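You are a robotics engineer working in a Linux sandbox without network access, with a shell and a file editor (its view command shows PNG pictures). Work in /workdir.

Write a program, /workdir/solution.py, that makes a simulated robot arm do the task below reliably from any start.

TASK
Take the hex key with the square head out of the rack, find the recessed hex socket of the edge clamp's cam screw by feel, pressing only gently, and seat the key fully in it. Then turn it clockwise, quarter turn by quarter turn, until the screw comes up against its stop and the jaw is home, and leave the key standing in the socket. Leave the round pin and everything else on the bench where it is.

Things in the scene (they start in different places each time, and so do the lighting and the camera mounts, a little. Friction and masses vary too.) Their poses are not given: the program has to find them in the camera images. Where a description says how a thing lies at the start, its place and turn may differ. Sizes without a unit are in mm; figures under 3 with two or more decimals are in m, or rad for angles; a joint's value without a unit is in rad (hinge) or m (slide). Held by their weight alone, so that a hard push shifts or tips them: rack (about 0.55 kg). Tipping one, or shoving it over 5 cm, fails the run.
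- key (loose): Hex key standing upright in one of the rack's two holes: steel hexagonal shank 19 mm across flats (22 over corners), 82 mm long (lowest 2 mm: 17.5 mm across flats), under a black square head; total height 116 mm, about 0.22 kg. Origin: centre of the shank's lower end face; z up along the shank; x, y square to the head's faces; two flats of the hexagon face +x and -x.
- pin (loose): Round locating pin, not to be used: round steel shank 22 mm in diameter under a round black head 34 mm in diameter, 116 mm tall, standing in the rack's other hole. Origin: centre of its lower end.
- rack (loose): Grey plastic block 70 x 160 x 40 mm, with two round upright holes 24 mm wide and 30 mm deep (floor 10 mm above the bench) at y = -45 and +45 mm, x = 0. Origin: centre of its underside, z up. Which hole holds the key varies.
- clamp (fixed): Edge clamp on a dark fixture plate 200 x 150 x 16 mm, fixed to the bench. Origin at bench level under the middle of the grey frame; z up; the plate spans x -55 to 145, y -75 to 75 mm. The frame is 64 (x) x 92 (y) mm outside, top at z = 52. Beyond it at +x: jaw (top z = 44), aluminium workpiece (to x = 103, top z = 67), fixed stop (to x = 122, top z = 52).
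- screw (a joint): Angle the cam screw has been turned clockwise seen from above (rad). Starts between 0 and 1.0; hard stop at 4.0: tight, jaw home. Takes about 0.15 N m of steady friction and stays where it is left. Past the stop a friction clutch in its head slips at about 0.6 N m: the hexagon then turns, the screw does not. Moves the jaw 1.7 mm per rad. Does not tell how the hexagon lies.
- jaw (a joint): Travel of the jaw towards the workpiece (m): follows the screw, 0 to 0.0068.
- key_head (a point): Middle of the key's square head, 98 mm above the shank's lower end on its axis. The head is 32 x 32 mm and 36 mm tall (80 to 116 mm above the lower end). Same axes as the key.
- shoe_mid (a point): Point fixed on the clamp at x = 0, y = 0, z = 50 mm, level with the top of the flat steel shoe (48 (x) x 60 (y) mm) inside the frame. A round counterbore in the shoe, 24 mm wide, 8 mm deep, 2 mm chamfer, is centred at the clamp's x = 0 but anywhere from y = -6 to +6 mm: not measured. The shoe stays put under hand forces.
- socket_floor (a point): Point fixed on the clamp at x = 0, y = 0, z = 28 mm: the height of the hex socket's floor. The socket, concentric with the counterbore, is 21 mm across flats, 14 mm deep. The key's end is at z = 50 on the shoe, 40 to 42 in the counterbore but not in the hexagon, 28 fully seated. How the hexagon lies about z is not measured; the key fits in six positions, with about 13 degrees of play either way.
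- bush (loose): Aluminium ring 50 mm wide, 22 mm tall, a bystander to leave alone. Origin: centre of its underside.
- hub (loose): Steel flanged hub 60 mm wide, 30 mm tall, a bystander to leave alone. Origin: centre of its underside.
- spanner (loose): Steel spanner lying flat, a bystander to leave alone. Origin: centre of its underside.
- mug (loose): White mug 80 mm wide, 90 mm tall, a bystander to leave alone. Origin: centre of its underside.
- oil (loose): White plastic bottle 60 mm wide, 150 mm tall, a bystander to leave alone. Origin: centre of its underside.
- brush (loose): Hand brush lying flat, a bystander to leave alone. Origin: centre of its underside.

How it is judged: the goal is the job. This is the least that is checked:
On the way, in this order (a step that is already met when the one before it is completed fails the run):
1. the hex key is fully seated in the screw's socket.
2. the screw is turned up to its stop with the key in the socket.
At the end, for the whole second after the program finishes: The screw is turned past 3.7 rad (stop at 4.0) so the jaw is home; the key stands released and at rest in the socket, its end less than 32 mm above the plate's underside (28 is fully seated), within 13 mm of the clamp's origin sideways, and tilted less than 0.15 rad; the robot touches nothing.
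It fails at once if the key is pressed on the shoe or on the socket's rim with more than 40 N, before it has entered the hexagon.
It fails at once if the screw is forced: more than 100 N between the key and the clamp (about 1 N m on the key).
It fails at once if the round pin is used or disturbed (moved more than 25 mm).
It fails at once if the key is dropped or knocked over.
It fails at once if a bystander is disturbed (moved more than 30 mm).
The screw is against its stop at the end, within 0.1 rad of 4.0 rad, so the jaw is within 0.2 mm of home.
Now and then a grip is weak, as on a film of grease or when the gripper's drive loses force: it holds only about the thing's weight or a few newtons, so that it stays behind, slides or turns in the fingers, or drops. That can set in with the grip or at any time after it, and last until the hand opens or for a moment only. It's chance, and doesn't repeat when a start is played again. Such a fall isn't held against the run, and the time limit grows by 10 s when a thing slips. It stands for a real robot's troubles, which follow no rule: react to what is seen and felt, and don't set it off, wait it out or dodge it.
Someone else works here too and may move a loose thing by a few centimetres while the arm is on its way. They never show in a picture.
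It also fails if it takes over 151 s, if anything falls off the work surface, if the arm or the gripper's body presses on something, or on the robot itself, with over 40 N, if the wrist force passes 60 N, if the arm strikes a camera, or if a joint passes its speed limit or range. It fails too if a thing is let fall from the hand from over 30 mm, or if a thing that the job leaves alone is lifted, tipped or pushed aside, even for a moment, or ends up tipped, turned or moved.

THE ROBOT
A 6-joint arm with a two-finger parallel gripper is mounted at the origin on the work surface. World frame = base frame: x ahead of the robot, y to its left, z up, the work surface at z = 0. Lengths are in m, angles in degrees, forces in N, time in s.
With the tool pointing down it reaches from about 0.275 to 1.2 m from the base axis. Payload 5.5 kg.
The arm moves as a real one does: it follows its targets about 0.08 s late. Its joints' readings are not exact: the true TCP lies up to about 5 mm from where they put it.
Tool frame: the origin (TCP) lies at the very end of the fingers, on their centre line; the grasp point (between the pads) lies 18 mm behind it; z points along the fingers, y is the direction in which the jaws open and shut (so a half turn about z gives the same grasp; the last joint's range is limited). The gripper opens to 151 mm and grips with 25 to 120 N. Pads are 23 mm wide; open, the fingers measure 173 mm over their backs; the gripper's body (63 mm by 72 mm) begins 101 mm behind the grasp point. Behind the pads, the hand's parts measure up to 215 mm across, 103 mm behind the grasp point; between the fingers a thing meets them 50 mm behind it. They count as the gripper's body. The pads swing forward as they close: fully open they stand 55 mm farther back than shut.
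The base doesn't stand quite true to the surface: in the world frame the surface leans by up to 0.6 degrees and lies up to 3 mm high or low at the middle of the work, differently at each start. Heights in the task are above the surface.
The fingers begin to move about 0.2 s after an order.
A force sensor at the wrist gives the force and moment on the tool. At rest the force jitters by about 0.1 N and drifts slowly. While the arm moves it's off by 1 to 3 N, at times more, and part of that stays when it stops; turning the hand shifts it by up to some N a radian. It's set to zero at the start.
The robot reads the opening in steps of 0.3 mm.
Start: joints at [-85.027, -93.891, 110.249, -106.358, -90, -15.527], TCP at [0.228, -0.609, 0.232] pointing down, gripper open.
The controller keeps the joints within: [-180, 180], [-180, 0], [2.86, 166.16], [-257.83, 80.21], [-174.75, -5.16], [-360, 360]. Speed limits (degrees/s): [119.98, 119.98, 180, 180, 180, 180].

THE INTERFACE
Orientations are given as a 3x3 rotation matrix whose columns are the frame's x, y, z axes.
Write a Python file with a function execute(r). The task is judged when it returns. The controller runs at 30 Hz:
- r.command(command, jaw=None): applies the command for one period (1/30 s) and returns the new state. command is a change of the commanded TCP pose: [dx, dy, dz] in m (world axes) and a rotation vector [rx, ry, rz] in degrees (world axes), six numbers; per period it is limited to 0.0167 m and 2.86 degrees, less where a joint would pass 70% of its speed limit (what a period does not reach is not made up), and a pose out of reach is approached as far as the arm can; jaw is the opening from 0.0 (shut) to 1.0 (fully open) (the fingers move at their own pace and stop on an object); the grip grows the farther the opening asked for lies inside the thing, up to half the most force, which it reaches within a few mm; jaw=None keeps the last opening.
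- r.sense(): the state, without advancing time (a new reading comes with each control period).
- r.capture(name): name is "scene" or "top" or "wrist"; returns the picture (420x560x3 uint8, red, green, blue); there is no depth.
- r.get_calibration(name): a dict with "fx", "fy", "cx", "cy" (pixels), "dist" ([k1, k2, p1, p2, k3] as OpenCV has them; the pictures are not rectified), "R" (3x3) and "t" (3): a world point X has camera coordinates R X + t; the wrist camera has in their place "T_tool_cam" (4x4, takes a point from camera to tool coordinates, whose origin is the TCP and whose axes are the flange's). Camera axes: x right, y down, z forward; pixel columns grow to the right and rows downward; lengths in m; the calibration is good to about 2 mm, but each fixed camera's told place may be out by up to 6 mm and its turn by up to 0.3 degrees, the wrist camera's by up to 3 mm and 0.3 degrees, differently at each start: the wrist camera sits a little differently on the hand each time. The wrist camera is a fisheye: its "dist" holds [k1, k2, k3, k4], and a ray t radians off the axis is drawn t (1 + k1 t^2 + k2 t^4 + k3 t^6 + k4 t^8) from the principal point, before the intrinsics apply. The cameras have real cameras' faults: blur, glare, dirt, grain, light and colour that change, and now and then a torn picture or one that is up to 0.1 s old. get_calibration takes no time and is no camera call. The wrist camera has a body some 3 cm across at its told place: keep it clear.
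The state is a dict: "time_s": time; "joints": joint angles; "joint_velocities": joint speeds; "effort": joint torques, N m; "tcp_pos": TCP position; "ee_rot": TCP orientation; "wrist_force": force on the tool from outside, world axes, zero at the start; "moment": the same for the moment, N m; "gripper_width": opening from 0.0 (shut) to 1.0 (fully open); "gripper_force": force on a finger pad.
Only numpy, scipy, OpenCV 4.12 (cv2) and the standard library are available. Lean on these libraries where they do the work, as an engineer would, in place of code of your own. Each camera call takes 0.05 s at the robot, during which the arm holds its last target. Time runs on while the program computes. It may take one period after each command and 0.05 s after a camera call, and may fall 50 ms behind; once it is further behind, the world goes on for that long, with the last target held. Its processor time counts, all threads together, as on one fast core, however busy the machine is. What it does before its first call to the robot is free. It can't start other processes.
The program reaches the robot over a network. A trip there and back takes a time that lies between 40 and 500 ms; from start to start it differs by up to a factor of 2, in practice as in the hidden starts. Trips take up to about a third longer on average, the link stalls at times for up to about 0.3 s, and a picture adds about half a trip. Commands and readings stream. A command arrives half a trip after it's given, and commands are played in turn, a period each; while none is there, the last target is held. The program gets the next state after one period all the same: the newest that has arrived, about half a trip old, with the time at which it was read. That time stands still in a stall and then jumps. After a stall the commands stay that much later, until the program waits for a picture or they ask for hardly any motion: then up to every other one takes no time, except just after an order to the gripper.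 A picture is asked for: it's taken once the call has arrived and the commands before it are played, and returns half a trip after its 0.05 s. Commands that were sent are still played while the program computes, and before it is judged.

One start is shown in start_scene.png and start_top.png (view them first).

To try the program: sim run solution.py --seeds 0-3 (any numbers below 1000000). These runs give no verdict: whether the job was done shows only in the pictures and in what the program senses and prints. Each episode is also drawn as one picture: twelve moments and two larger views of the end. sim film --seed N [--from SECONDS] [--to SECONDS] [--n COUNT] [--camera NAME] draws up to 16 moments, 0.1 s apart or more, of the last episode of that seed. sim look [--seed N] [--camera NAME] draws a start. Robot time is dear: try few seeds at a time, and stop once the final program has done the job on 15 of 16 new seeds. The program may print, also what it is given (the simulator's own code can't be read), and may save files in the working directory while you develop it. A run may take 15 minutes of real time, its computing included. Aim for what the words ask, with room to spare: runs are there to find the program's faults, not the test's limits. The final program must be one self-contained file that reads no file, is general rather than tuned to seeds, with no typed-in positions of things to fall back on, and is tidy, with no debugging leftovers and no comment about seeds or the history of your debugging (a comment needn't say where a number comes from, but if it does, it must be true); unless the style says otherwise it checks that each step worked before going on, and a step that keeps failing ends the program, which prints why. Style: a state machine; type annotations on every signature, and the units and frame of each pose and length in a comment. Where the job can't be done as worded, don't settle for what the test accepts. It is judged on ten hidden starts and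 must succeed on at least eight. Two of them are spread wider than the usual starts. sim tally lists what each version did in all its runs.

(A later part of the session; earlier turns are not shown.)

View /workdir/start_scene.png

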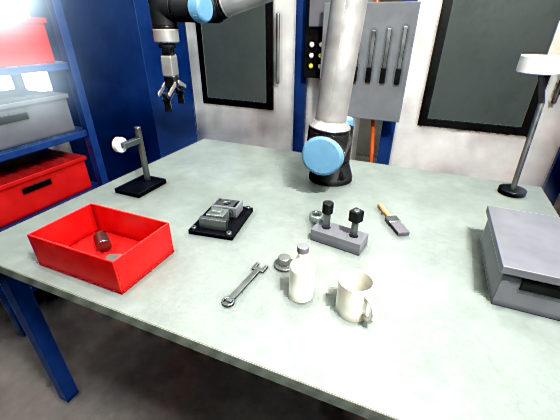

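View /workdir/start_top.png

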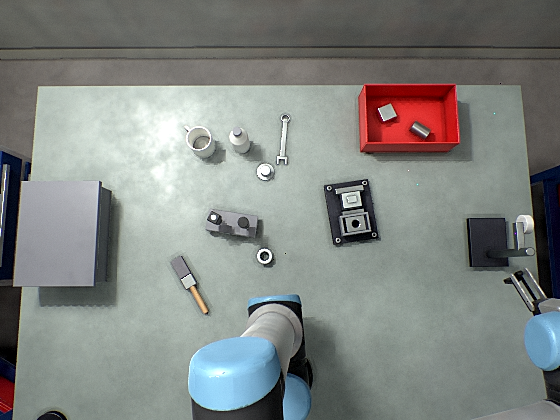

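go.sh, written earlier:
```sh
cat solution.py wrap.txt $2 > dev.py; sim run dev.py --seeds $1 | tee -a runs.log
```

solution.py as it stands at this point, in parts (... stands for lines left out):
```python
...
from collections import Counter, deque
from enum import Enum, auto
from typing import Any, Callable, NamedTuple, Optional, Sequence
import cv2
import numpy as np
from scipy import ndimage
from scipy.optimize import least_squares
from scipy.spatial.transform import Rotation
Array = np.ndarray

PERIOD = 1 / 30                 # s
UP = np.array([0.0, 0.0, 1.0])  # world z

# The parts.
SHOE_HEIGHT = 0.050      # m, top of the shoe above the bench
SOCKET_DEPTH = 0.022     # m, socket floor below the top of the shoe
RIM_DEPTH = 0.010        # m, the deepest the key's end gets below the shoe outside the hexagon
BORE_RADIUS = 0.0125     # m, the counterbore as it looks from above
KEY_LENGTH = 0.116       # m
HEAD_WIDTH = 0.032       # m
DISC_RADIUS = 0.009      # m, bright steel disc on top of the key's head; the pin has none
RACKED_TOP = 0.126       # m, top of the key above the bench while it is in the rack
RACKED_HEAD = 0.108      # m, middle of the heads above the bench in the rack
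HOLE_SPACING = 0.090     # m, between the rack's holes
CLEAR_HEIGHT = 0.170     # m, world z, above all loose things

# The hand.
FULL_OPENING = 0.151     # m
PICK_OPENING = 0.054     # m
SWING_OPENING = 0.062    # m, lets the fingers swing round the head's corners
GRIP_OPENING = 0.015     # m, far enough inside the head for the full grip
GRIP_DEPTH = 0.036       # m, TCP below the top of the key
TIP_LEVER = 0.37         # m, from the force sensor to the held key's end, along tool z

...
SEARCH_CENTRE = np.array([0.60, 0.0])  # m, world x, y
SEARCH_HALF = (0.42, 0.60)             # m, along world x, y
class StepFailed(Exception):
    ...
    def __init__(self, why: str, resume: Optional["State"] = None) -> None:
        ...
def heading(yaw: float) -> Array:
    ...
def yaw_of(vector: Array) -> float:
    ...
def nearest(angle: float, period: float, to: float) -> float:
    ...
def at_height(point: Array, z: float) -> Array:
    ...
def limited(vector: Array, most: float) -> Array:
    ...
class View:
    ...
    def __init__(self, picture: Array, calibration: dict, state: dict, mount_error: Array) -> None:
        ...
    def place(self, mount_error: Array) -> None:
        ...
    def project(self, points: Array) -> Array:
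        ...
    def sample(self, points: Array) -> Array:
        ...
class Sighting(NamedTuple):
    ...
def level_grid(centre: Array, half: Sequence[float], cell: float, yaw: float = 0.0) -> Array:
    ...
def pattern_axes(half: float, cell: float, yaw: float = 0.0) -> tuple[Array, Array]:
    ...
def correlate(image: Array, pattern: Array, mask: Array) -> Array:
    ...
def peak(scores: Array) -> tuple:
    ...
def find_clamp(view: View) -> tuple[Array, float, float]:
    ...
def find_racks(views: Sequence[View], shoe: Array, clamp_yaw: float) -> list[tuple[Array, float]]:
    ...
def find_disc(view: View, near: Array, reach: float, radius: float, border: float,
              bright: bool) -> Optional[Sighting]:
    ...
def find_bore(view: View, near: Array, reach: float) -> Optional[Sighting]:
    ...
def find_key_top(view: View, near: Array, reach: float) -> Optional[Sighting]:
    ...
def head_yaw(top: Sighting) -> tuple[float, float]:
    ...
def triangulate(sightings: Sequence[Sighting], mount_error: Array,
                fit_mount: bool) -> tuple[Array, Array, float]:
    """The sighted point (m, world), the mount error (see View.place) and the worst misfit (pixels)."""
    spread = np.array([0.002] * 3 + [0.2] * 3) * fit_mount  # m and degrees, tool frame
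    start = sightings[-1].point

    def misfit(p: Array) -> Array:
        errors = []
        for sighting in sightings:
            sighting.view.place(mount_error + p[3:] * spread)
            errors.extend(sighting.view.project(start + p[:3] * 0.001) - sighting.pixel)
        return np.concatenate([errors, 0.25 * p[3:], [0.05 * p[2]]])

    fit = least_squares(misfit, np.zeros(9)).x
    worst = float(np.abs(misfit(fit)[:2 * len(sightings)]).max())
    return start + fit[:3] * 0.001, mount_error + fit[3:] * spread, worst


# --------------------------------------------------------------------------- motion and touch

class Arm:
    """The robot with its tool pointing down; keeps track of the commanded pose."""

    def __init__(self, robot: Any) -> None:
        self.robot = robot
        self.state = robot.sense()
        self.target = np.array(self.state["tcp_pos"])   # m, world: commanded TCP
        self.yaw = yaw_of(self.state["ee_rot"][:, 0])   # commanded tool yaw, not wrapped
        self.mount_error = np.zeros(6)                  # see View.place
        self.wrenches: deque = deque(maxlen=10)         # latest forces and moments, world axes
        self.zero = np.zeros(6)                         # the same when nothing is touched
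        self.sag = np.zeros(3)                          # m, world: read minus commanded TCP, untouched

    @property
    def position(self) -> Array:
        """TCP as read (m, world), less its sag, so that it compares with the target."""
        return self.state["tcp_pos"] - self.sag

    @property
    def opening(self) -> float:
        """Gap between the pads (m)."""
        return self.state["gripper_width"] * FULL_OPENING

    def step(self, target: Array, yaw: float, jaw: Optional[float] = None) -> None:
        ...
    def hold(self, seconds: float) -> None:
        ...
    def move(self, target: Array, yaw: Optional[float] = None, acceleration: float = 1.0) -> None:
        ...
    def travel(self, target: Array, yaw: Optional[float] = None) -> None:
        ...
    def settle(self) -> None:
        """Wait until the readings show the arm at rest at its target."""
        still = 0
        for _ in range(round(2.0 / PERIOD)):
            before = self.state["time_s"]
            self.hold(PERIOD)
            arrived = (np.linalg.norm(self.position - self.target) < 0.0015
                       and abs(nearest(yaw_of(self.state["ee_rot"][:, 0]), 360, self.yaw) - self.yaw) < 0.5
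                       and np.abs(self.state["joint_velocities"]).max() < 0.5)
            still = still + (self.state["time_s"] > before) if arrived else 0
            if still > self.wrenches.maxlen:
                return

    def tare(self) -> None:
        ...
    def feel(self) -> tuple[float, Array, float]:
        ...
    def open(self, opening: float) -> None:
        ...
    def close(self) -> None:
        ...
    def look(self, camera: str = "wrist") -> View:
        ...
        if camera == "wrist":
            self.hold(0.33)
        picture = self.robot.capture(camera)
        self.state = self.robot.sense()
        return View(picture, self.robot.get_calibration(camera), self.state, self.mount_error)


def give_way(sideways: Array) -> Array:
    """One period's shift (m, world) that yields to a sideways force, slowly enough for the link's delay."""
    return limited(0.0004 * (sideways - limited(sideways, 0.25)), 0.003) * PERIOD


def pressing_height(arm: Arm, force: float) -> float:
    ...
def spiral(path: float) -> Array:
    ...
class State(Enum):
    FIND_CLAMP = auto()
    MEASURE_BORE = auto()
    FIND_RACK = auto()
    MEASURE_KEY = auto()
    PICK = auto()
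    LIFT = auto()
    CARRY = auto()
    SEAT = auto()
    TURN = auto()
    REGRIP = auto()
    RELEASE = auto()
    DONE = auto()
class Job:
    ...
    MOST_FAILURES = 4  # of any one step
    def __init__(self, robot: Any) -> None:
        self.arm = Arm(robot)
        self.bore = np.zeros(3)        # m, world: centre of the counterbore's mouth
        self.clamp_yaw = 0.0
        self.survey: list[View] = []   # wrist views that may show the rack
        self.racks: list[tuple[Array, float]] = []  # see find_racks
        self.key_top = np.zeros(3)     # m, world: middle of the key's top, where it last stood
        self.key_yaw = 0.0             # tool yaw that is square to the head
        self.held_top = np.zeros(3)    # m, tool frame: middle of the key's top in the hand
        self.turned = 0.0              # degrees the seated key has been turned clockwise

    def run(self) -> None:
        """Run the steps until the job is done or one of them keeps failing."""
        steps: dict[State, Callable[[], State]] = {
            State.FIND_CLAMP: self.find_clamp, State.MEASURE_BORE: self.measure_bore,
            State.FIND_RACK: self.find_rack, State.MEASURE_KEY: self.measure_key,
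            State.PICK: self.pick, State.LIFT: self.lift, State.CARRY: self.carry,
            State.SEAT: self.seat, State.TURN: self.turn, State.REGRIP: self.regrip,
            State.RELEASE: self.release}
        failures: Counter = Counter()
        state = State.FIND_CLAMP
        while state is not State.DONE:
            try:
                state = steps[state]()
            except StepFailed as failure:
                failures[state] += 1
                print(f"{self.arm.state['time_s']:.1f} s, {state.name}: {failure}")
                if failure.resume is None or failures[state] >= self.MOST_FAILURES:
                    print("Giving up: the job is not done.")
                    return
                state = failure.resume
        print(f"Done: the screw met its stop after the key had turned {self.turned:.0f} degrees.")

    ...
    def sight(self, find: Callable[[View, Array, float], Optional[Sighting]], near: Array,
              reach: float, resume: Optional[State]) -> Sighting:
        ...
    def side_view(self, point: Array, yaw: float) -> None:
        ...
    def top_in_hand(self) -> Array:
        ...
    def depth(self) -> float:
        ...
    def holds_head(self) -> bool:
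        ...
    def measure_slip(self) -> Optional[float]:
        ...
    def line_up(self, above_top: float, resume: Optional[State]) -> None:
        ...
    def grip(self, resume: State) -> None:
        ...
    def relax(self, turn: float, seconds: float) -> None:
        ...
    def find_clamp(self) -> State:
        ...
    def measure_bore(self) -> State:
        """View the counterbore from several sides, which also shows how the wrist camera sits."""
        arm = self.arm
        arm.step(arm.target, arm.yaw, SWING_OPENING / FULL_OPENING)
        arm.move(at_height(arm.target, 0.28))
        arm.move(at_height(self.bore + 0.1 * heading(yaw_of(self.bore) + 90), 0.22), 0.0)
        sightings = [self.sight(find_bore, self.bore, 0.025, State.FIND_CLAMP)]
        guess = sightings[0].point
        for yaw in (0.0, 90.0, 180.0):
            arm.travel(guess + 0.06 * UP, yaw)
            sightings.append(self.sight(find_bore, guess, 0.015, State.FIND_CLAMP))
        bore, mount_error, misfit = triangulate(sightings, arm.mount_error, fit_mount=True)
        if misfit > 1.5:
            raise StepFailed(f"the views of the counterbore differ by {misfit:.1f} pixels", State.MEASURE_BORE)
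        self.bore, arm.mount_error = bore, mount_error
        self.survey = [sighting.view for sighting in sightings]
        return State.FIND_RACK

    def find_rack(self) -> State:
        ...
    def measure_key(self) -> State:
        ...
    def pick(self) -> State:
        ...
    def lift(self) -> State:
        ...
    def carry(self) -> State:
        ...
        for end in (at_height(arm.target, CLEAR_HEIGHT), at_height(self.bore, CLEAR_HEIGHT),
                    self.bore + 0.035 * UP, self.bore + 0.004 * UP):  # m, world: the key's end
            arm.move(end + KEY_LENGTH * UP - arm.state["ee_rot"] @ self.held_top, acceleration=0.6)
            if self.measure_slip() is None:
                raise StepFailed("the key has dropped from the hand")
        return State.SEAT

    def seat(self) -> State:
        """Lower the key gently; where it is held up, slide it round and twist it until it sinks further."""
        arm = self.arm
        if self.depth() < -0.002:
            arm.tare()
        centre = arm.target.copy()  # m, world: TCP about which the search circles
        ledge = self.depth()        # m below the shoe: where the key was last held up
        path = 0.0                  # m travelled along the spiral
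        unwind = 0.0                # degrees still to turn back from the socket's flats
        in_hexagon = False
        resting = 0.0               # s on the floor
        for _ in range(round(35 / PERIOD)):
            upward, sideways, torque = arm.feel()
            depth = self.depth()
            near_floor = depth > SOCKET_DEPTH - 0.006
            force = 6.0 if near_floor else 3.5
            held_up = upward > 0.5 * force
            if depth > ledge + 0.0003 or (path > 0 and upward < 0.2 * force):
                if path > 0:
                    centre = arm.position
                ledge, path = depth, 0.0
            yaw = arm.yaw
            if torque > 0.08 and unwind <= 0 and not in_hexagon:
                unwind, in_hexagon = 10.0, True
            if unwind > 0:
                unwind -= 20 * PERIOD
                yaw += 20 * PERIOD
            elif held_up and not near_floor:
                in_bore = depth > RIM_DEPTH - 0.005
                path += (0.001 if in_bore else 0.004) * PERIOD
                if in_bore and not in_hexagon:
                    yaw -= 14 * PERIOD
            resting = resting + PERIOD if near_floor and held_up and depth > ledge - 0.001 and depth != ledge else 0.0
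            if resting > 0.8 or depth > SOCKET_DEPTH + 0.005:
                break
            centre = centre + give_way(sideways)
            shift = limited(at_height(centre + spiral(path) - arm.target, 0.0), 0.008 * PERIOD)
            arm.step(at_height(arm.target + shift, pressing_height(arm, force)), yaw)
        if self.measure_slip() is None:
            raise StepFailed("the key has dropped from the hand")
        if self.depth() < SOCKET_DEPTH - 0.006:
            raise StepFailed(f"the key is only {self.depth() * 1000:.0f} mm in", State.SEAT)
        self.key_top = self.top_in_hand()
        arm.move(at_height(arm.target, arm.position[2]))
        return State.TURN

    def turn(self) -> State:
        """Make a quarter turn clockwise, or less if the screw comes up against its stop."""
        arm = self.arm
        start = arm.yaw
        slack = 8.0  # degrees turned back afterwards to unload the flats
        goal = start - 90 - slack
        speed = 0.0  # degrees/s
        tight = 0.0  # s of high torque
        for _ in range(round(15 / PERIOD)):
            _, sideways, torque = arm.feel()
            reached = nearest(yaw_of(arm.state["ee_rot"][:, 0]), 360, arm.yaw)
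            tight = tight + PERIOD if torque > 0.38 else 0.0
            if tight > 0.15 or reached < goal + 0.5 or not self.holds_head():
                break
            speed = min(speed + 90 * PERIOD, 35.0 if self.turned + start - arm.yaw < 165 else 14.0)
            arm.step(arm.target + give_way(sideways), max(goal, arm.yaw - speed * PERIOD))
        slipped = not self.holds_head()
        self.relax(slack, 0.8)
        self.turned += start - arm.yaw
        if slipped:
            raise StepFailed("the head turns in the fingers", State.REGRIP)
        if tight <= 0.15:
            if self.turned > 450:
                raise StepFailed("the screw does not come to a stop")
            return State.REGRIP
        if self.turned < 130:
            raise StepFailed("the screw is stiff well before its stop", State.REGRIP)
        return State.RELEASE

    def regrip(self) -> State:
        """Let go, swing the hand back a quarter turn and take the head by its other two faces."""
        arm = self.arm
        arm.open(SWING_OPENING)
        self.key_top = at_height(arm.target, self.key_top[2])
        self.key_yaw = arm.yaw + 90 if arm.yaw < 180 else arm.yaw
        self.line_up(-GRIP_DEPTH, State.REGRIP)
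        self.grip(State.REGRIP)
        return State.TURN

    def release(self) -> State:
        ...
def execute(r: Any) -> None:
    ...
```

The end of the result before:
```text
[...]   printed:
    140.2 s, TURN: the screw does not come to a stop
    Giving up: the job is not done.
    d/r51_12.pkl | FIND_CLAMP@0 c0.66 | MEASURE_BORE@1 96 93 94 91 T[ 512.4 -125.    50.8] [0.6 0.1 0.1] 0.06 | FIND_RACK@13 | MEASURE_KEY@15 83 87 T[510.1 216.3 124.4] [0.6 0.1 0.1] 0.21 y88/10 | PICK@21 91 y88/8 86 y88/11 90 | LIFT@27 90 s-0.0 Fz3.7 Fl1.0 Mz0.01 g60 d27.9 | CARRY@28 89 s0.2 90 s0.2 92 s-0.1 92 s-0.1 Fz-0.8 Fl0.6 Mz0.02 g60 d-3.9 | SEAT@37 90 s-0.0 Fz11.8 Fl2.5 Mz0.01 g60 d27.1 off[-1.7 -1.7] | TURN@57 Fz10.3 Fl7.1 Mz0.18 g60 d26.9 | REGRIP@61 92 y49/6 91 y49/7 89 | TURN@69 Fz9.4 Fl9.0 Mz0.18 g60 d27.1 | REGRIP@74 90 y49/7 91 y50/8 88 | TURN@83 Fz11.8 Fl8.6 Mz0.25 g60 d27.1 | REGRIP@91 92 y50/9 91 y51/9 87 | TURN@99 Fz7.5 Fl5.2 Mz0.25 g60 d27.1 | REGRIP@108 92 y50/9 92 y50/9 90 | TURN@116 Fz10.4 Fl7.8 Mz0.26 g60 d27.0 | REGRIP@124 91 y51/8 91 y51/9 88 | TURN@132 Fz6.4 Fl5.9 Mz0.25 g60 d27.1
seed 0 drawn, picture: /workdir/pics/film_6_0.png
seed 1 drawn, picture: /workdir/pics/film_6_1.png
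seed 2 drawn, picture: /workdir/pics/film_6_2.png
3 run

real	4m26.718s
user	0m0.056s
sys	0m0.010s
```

```bash
cd /workdir; cat > plot.py <<'E'
import pickle,sys,numpy as np,cv2
rows=[]
tags=sys.argv[1].split(',')
for f in sys.argv[2:]:
    V,L=pickle.load(open(f,'rb'));L=[l for l in L if l[0] in tags]
    W=np.array([np.r_[l[3]['wrist_force'],l[3]['moment']]-l[4] for l in L])
    im=np.full((360,1600,3),255,np.uint8);x=np.linspace(30,1599,len(L))
    for v in range(-5,31,5): cv2.line(im,(0,300-v*10),(1600,300-v*10),(220,)*3);cv2.putText(im,str(v),(0,300-v*10),0,.4,0)
    for i in range(0,len(L),60): cv2.putText(im,'%.0f'%L[i][3]['time_s'],(int(x[i]),355),0,.4,0)
    for n,(y,c,nm) in enumerate([(W[:,5]*50,(0,0,255),'Mz*50'),(W[:,2],(255,0,0),'Fz'),(np.hypot(W[:,3],W[:,4])/.37,(0,160,0),'Fl'),([l[5]*1e3 for l in L],(0,0,0),'depth'),([(L[0][2]-l[2])/5 for l in L],(200,0,200),'yaw/5'),([l[3]['gripper_force']/3 for l in L],(0,160,220),'grip/3'),([l[3]['gripper_width']*151-15 for l in L],(200,200,0),'w-15 '+f)]):
        cv2.polylines(im,[np.c_[x,300-np.array(y)*10].astype(np.int32)],0,c);cv2.putText(im,nm,(40+n*80,14),0,.5,c)
    rows.append(im)
cv2.imwrite('m.png',np.vstack(rows))
E
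python3 plot.py seat,turn d/r*.pkl
```

View /workdir/m.png

View /workdir/pics/film_6_2.png

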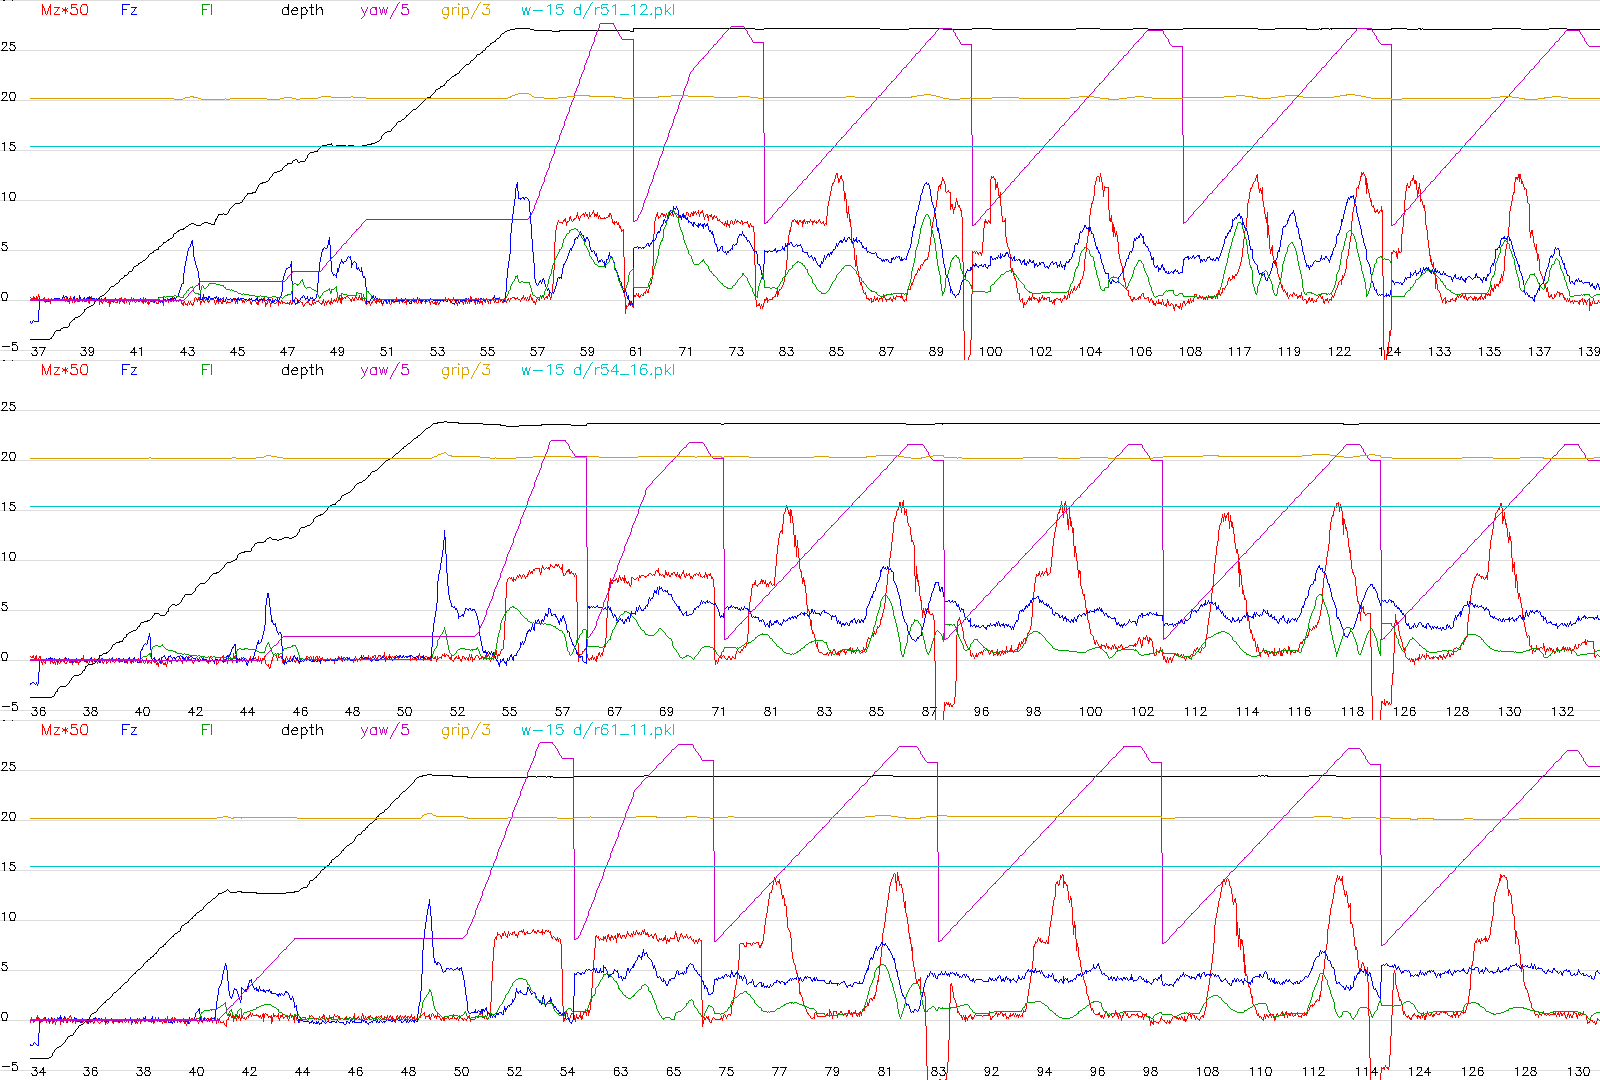

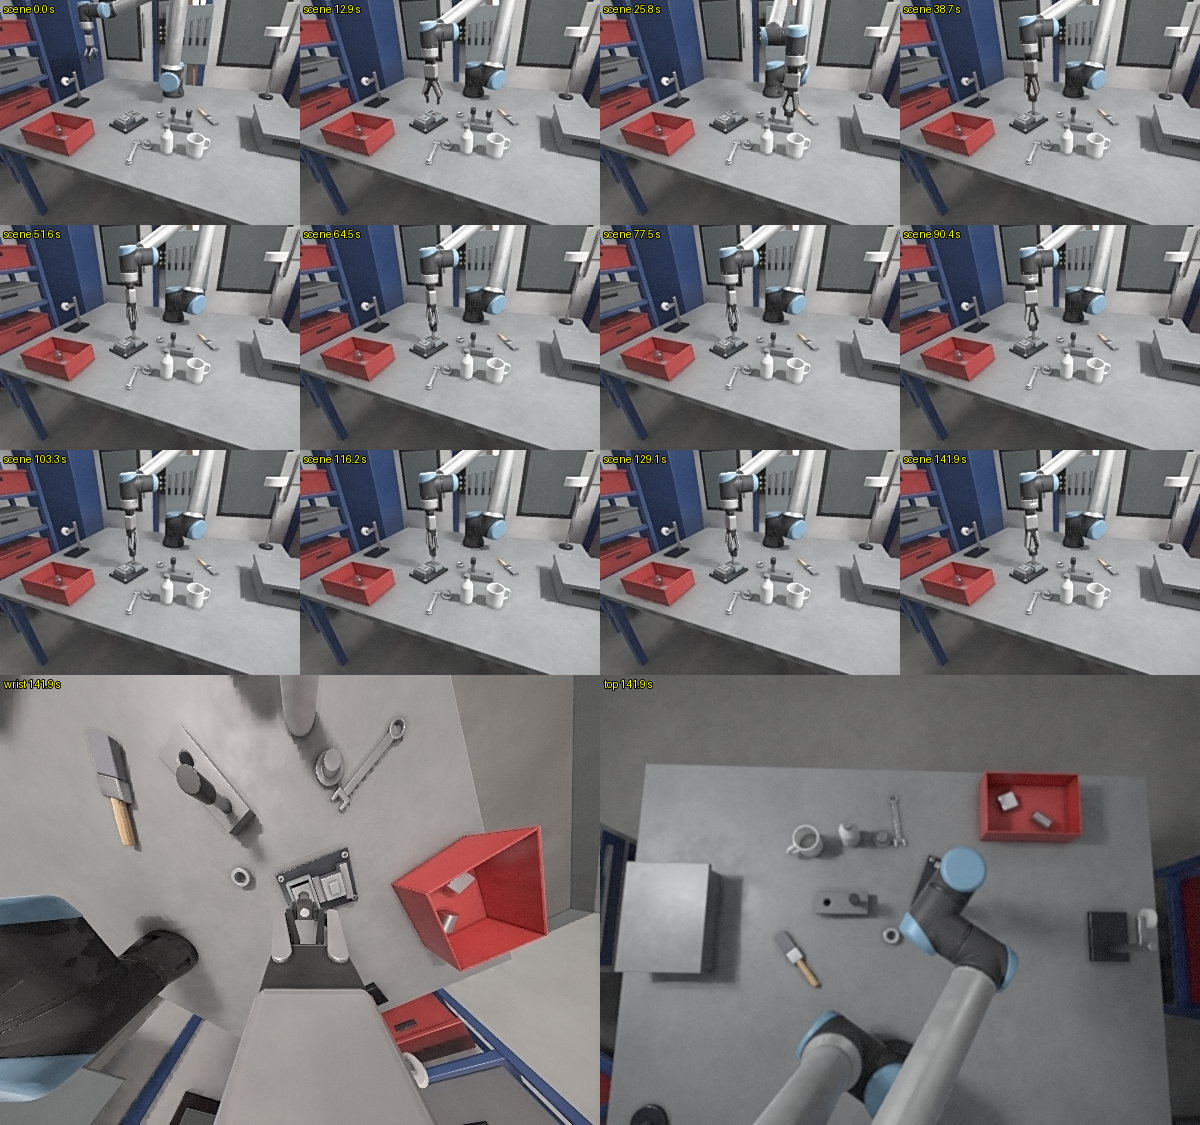

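```bash
cd /workdir; cat > t.py <<'E'
import pickle,glob,numpy as np
np.set_printoptions(precision=3,suppress=True,linewidth=220)
for f in sorted(glob.glob('d/r*.pkl')):
    V,L=pickle.load(open(f,'rb'))
    idx=[i for i,l in enumerate(L) if l[0]=='turn'];S=np.split(idx,np.where(np.diff(idx)>1)[0]+1)
    for k,s in enumerate(S[:3]):
        y=np.degrees(np.unwrap([np.arctan2(L[i][3]['ee_rot'][1,0],L[i][3]['ee_rot'][0,0]) for i in s]));c=np.array([L[i][2] for i in s])
        lag=(y-c+180)%360-180;y=y[0]-y
        M=np.array([L[i][3]['moment'][2]-L[i][4][5] for i in s]);n=np.argmax(y);st=1 if k==2 else 4
        print(f,k,'lag',lag[n//2].round(1),[int(1e3*M[:n][(y[:n]>=a)&(y[:n]<a+st)].mean()) if ((y[:n]>=a)&(y[:n]<a+st)).any() else None for a in range(0,50 if k==2 else 96,st)])
E
python3 t.py
```

```text
d/r51_12.pkl 0 lag 17.6 [1, 4, 7, 45, 125, 155, 154, 160, 155, 163, 159, 162, 166, 166, 170, 168, 170, 173, 168, 169, 163, 163, 164, 171]
d/r51_12.pkl 1 lag 15.2 [16, 112, 168, 168, 169, 169, 166, 170, 171, 170, 166, 168, 170, 169, 171, 173, 175, 172, 169, 167, 163, 154, 154, 155]
d/r51_12.pkl 2 lag 7.1 [9, 20, 26, 34, 59, 96, 129, 145, 158, 158, 156, 153, 158, 155, 154, 153, 155, 155, 158, 157, 155, 155, 153, 157, 152, 155, 150, 152, 186, 207, 221, 232, 246, 251, 236, 246, 239, 199, 196, 175, 158, 123, 114, 80, 79, 53, 33, 24, 13, 7]
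d/r54_16.pkl 0 lag 17.6 [5, 9, 7, 17, 50, 154, 164, 161, 162, 168, 168, 166, 169, 175, 179, 182, 173, 184, 183, 182, 188, 188, 188, 184]
d/r54_16.pkl 1 lag 15.5 [15, 120, 160, 157, 158, 165, 160, 160, 152, 161, 162, 163, 168, 165, 168, 170, 170, 178, 172, 170, 172, 170, 168, 169]
d/r54_16.pkl 2 lag 7.0 [7, 17, 19, 25, 31, 62, 97, 135, 150, 154, 147, 151, 157, None, 156, 150, 151, 154, 150, 150, 192, 229, 254, 253, 291, 297, 302, 294, 284, 273, 237, 223, 205, 176, 155, 151, 111, 98, 73, 61, 47, 31, 22, 15, 14, 10, None, 14, 13, 11]
d/r61_11.pkl 0 lag 16.7 [3, 9, 4, 10, 57, 151, 169, 168, 172, 169, 170, 173, 172, 173, 177, 174, 174, 173, 177, 177, 176, 172, 176, 176]
d/r61_11.pkl 1 lag 12.1 [13, 105, 166, 162, 159, 163, 165, 164, 164, 168, 168, 167, 170, 170, 172, 173, 172, 175, 173, 168, 163, 160, 164, 166]
d/r61_11.pkl 2 lag 6.3 [3, 10, 9, 24, 44, 70, 98, 139, 153, 149, 146, 153, 153, 151, 153, 152, 154, 149, 153, 151, 171, 203, 226, 249, 260, 280, 277, 276, 273, 251, 243, 229, 206, 180, 165, 137, 115, 101, 81, 51, 44, 30, 21, 13, 9, 4, 4, 13, 8, None]
```

```bash
cd /workdir; cat > ed.py <<'E'
import re
s=open('solution.py').read()
def rep(a,b):
    global s
    assert s.count(a)==1,(s.count(a),a)
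    s=s.replace(a,b)
def meth(name,new):
    global s
    m=re.search(r'    def %s\(self.*?(?=\n    def |\n    # |\n    @|\n\n\S)'%name,s,re.S);assert m,name
    s=s[:m.start()]+new.strip('\n')+'\n'+s[m.end():]
def save(): open('solution.py','w').write(s)
E
cat > e1.py <<'E'
from ed import *
rep('''    @property
    def opening(''','''    @property
    def read_yaw(self) -> float:
        """Tool yaw as read, unwrapped like the commanded one."""
        return nearest(yaw_of(self.state["ee_rot"][:, 0]), 360, self.yaw)

    @property
    def opening(''')
rep('''abs(nearest(yaw_of(self.state["ee_rot"][:, 0]), 360, self.yaw) - self.yaw) < 0.5''','abs(self.read_yaw - self.yaw) < 0.5')
rep('''RIM_DEPTH = 0.010        # m, the deepest the key's end gets below the shoe outside the hexagon
''','''SEATED_DEPTH = 0.017     # m below the shoe; outside the hexagon the key's end gets no deeper than 0.010
LEAST_TRAVEL = 172.0     # degrees, the shortest way from the screw's start to its stop
''')
rep('''        self.turned = 0.0              # degrees the seated key has been turned clockwise
''','''        self.turned = 0.0              # degrees the key has driven the screw clockwise
        self.drag: list[float] = []    # N m, the torques felt while it did
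        self.skips = 0                 # times the torque gave way where the stop may be
''')
rep("after the key had turned {self.turned:.0f} degrees.","after about {self.turned:.0f} degrees.")
rep('''def give_way(''','''def swung(point: Array, axis: Array, turn: float) -> Array:
    """The point (m, world) turned anticlockwise about the vertical through axis (m, world)."""
    return axis + Rotation.from_euler("z", turn, degrees=True).apply(point - axis)


def give_way(''')
meth('relax','''
    def drive(self, target: Array, yaw: float) -> None:
        """Command a TCP position (m, world) and yaw for one period, and count what the screw turns."""
        arm = self.arm
        before = arm.read_yaw
        arm.step(target, yaw)
        torque = arm.feel()[2]
        if torque > DRIVING_TORQUE and arm.read_yaw < before - 0.02:
            self.turned += before - arm.read_yaw
            self.drag.append(torque)

    def twist(self, turn: float) -> None:
        """Turn the key anticlockwise about the socket for one period, yielding to any side load."""
        arm = self.arm
        self.drive(swung(arm.target, self.bore, turn) + give_way(arm.feel()[1]), arm.yaw + turn)

    def unload(self) -> None:
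        """Turn back within the socket's play, but not so that the screw is dragged along."""
        for _ in range(round(1.3 / PERIOD)):
            if self.arm.feel()[2] < -0.07:
                return
            self.twist(6 * PERIOD)
''')
rep('''
# The hand.''','''DRIVING_TORQUE = 0.10    # N m: above this the key bears on the hexagon's flats
STOP_RISE = 0.045        # N m over the screw's drag at the stop; not much more and the key rides over the flats

# The hand.''')
meth('seat','''
    def seat(self) -> State:
        """Lower the key gently; where it is held up, slide it round and twist it until it sinks further.

        It is seated when twisting meets the hexagon's flats and, freed from them, it rests deep down.
        """
        arm = self.arm
        if self.depth() < -0.002:
            arm.tare()
        centre = arm.target.copy()        # m, world: TCP about which the search circles
        ledge = self.depth()              # m below the shoe: where the key last sank to
        path = 0.0                        # m travelled along the spiral
        free_yaw: Optional[float] = None  # tool yaw within the hexagon's play, once its flats are felt
        resting = 0.0                     # s without sinking at that yaw
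        for _ in range(round(35 / PERIOD)):
            upward, sideways, torque = arm.feel()
            depth, turn = self.depth(), 0.0
            force = 3.5 if free_yaw is None else 6.0
            held_up = upward > 0.5 * force
            if depth > ledge + 0.0003 or (path > 0 and upward < 0.2 * force):
                centre = arm.position if path > 0 else centre
                ledge, path, resting = depth, 0.0, 0.0
            if free_yaw is not None:
                turn = min(free_yaw - arm.yaw, 25 * PERIOD)
                resting += PERIOD if held_up and torque < 0.05 else 0.0
            elif torque > 0.07:
                free_yaw, path = arm.read_yaw + 7, 0.0
            elif held_up and depth > 0.0025:
                path, turn = (path + 0.0015 * PERIOD) % 0.012, -14 * PERIOD
            elif held_up:
                path += 0.004 * PERIOD
            if depth > SOCKET_DEPTH + 0.010 or (resting > 0.7 and depth > SEATED_DEPTH):
                break
            if resting > 0.7:
                free_yaw, resting = None, 0.0
            centre = swung(centre, self.bore, turn) + give_way(sideways)
            shift = limited(at_height(centre + spiral(path) - arm.target, 0.0), 0.008 * PERIOD)
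            self.drive(at_height(arm.target + shift, pressing_height(arm, force)), arm.yaw + turn)
        if self.measure_slip() is None:
            raise StepFailed("the key has dropped from the hand")
        if self.depth() < SEATED_DEPTH:
            raise StepFailed(f"the key is only {self.depth() * 1000:.0f} mm in", State.SEAT)
        self.key_top = self.top_in_hand()
        return State.TURN
''')
meth('turn','''
    def turn(self) -> State:
        """Make a quarter turn clockwise, creeping where the stop may come and halting as the torque rises."""
        arm = self.arm
        self.key_yaw = arm.yaw
        goal, turned_before = arm.yaw - 90, self.turned
        speed = 0.0  # degrees/s
        tight = 0    # periods of raised torque
        for _ in range(round(30 / PERIOD)):
            torque, lead = arm.feel()[2], arm.read_yaw - arm.yaw
            stop_near = self.turned > LEAST_TRAVEL - 10
            tight = tight + 1 if stop_near and torque > np.median(self.drag[-90:]) + STOP_RISE else 0
            if tight > 1 or arm.read_yaw < goal + 0.3:
                break
            if not self.holds_head():
                raise StepFailed("the head turns in the fingers", State.REGRIP)
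            if torque > 0.45 and not stop_near:
                raise StepFailed("the screw is stiff well before its stop", State.REGRIP)
            if torque < 0.05 and self.turned > turned_before + 5:
                raise StepFailed("the key has stopped driving the screw", State.REGRIP)
            creep = self.turned + lead > LEAST_TRAVEL - 6
            speed = min(speed + 90 * PERIOD, 5.0 if creep else 35.0)
            self.twist(0.0 if creep and lead > 3.0 else max(goal - arm.yaw, -speed * PERIOD))
        self.unload()
        if tight > 1:
            return State.RELEASE
        if self.turned < turned_before + 30 or self.turned > 360:
            raise StepFailed("the screw does not follow the key to a stop", State.REGRIP)
        return State.REGRIP
''')
rep('''        self.skips = 0                 # times the torque gave way where the stop may be
''','')
rep("self.key_yaw = arm.yaw + 90 if arm.yaw < 180 else arm.yaw","self.key_yaw = nearest(arm.yaw, 90, self.key_yaw)")
rep('''        arm.move(at_height(self.bore + 0.1 * heading(yaw_of(self.bore) + 90), 0.22), 0.0)
''','''        self.side_view(self.bore, 0.0)
''')
save()
E
python3 e1.py; rm d/r*.pkl; time sh go.sh 2-7;python3 plot.py seat,turn $(ls -t d/r*.pkl|head -5)
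```

View /workdir/m.png

```text
seed 2: ran (95.72 s, 1.2 s of it while the program computed)
  peaks (forces smoothed over 0.04 s; joint_speed as a share of its limit): {'wrist_N': 10.36, 'joint_speed': 0.41}
  printed:
    Done: the screw met its stop after about 201 degrees.
    d/r51_12.pkl | FIND_CLAMP@0 c0.66 | MEASURE_BORE@1 95 96 95 90 T[ 512.2 -124.8   47.4] [ 1.6 -0.  -0.4] 0.14 | FIND_RACK@13 | MEASURE_KEY@14 84 88 T[508.6 216.1 125.2] [ 1.6 -0.  -0.4] 0.13 y87/10 | PICK@20 89 y88/8 85 y88/11 91 | LIFT@26 91 s0.0 Fz3.6 Fl0.9 Mz0.00 g60 d23.7 | CARRY@28 90 s0.2 90 s0.1 93 s-0.1 93 s-0.1 Fz2.1 Fl4.0 Mz0.01 g60 d-3.9 | SEAT@36 92 s0.1 Fz12.6 Fl7.6 Mz0.17 g60 d22.8 off[ 0.1 -1. ] | TURN@56 Fz8.1 Fl2.3 Mz0.17 g61 d22.8 | REGRIP@61 92 y47/6 91 y48/6 90 | TURN@69 Fz5.8 Fl1.5 Mz0.16 g61 d22.8 | REGRIP@74 92 y57/10 88 y57/10 90 | TURN@82 Fz2.5 Fl0.9 Mz0.24 g34 d22.9 | RELEASE@92 90
seed 3: ran (96.35 s, 1.14 s of it while the program computed)
  peaks (forces smoothed over 0.04 s; joint_speed as a share of its limit): {'wrist_N': 10.75, 'joint_speed': 0.41}
  printed:
    Done: the screw met its stop after about 215 degrees.
    d/r52_29.pkl | FIND_CLAMP@0 c0.58 | MEASURE_BORE@1 95 96 96 94 T[ 527. -294.   47.] [-0.   0.7 -0.5] 0.21 | FIND_RACK@12 | MEASURE_KEY@14 95 94 T[515.7 147.  125.6] [-0.   0.7 -0.5] 0.49 y8/10 | PICK@21 94 y8/18 95 y9/18 93 | LIFT@28 93 s-0.0 Fz3.9 Fl1.2 Mz0.00 g60 d23.0 | CARRY@29 92 s0.1 89 s0.2 88 s-0.1 88 s-0.1 Fz-0.1 Fl1.3 Mz0.01 g60 d-3.9 | SEAT@38 93 s0.0 Fz12.6 Fl6.0 Mz0.16 g60 d20.8 off[1.  0.9] | TURN@57 Fz7.8 Fl3.9 Mz0.17 g61 d20.8 | REGRIP@61 92 y69/11 92 | TURN@68 Fz5.8 Fl2.0 Mz0.17 g61 d20.8 | REGRIP@73 91 y76/14 89 | TURN@80 Fz5.2 Fl1.2 Mz0.26 g61 d20.8 | RELEASE@92 96
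seed 4: ran (95.96 s, 1.09 s of it while the program computed)
  peaks (forces smoothed over 0.04 s; joint_speed as a share of its limit): {'wrist_N': 12.02, 'joint_speed': 0.41}
  printed:
    Done: the screw met its stop after about 222 degrees.
    d/r54_24.pkl | FIND_CLAMP@0 c0.58 | MEASURE_BORE@1 95 95 96 95 T[ 545.  -244.7   48.8] [ 0.   0.6 -0.2] 0.20 | FIND_RACK@12 | MEASURE_KEY@13 96 95 T[612.5 211.8 125.3] [ 0.   0.6 -0.2] 0.44 y46/10 | PICK@20 95 y46/16 95 y47/15 94 | LIFT@27 94 s0.0 Fz3.7 Fl1.1 Mz0.01 g60 d25.1 | CARRY@28 92 s0.1 89 s-0.0 89 s-0.1 89 s-0.1 Fz-0.7 Fl0.7 Mz0.01 g60 d-3.9 | SEAT@36 94 s0.2 Fz13.9 Fl6.5 Mz0.18 g60 d20.4 off[-0.7 -1.2] | TURN@55 Fz8.4 Fl2.8 Mz0.19 g61 d20.4 | REGRIP@60 93 y1/7 93 | TURN@67 Fz5.5 Fl2.3 Mz0.18 g61 d20.4 | REGRIP@72 94 y10/19 93 | TURN@79 Fz5.2 Fl1.7 Mz0.25 g61 d20.4 | RELEASE@92 96
seed 5: ran (94.63 s, 1.21 s of it while the program computed)
  peaks (forces smoothed over 0.04 s; joint_speed as a share of its limit): {'wrist_N': 14.03, 'joint_speed': 0.41}
  printed:
    Done: the screw met its stop after about 221 degrees.
    d/r49_22.pkl | FIND_CLAMP@0 c0.62 | MEASURE_BORE@1 93 93 92 94 T[ 493.2 -220.2   44.2] [-1.5 -0.2 -0.9] 0.17 | FIND_RACK@12 | MEASURE_KEY@13 95 89 T[385.5 171.4 125.7] [-1.5 -0.2 -0.9] 0.10 y37/9 | PICK@19 88 y37/10 86 y37/11 88 | LIFT@25 87 s0.0 Fz4.0 Fl1.0 Mz0.01 g60 d20.2 | CARRY@26 87 s0.2 88 s0.0 89 s-0.1 91 s-0.1 Fz-1.0 Fl1.0 Mz0.01 g60 d-3.8 | SEAT@35 93 s-0.0 Fz16.4 Fl6.9 Mz0.14 g60 d20.0 off[ 0.8 -1.1] | TURN@51 Fz6.9 Fl1.1 Mz0.19 g62 d20.0 | REGRIP@56 91 y33/10 92 y34/12 93 | TURN@64 Fz9.1 Fl4.9 Mz0.20 g60 d20.0 | REGRIP@69 91 y42/14 90 y43/12 92 | TURN@77 Fz9.1 Fl5.0 Mz0.26 g60 d20.0 | RELEASE@91 96
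seed 6: ran (89.31 s, 1.14 s of it while the program computed)
  peaks (forces smoothed over 0.04 s; joint_speed as a share of its limit): {'wrist_N': 10.44, 'joint_speed': 0.41}
  printed:
    Done: the screw met its stop after about 205 degrees.
    d/r46_10.pkl | FIND_CLAMP@0 c0.64 | MEASURE_BORE@1 91 87 91 90 T[ 461.1 -104.7   52.5] [ 0.2 -0.1  0.4] 0.15 | FIND_RACK@12 | MEASURE_KEY@14 95 91 T[499.8 288.4 128.9] [ 0.2 -0.1  0.4] 0.23 y10/9 | PICK@20 94 y10/12 95 y10/13 94 | LIFT@25 95 s-0.0 Fz3.7 Fl1.1 Mz0.00 g60 d25.2 | CARRY@27 93 s0.2 91 s-0.0 92 s-0.1 93 s-0.0 Fz-0.1 Fl1.2 Mz0.02 g60 d-3.9 | SEAT@35 92 s-0.1 Fz12.2 Fl6.3 Mz0.17 g60 d22.1 off[-2.2 -0.3] | TURN@51 Fz7.9 Fl3.2 Mz0.17 g61 d22.1 | REGRIP@56 92 y7/9 93 | TURN@62 Fz6.3 Fl2.0 Mz0.17 g60 d22.1 | REGRIP@67 94 y17/16 95 y16/22 94 | TURN@75 Fz6.7 Fl2.3 Mz0.24 g60 d22.1 | RELEASE@85 92
seed 7: ran (88.57 s, 0.97 s of it while the program computed)
  peaks (forces smoothed over 0.04 s; joint_speed as a share of its limit): {'wrist_N': 11.04, 'joint_speed': 0.41}
  printed:
    Done: the screw met its stop after about 197 degrees.
    d/r46_2.pkl | FIND_CLAMP@0 c0.61 | MEASURE_BORE@1 97 94 94 93 T[466.2 -28.8  49.8] [ 0.5  0.9 -0. ] 0.24 | FIND_RACK@13 | MEASURE_KEY@14 95 95 T[630.  214.6 129.1] [ 0.5  0.9 -0. ] 0.32 y66/21 | PICK@20 95 y66/21 94 y66/25 95 | LIFT@26 95 s0.0 Fz3.4 Fl1.4 Mz0.00 g60 d22.4 | CARRY@27 93 s0.1 92 s0.1 90 s-0.1 90 s-0.1 Fz0.3 Fl3.9 Mz0.01 g60 d-3.8 | SEAT@35 91 s0.1 Fz13.3 Fl5.6 Mz0.17 g60 d21.9 off[ 0.4 -0.3] | TURN@53 Fz8.0 Fl4.0 Mz0.17 g61 d21.8 | REGRIP@57 91 y56/6 87 | TURN@64 Fz5.9 Fl2.0 Mz0.17 g60 d21.8 | REGRIP@69 89 y65/11 92 | TURN@76 Fz1.0 Fl1.6 Mz0.21 g4 d21.9 | RELEASE@85 94
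seed 2 drawn, picture: /workdir/pics/film_12_2.png
seed 3 drawn, picture: /workdir/pics/film_12_3.png
seed 4 drawn, picture: /workdir/pics/film_12_4.png
seed 5 drawn, picture: /workdir/pics/film_12_5.png
seed 6 drawn, picture: /workdir/pics/film_12_6.png
seed 7 drawn, picture: /workdir/pics/film_12_7.png
6 run

real	5m28.085s
user	0m0.054s
sys	0m0.007s
```

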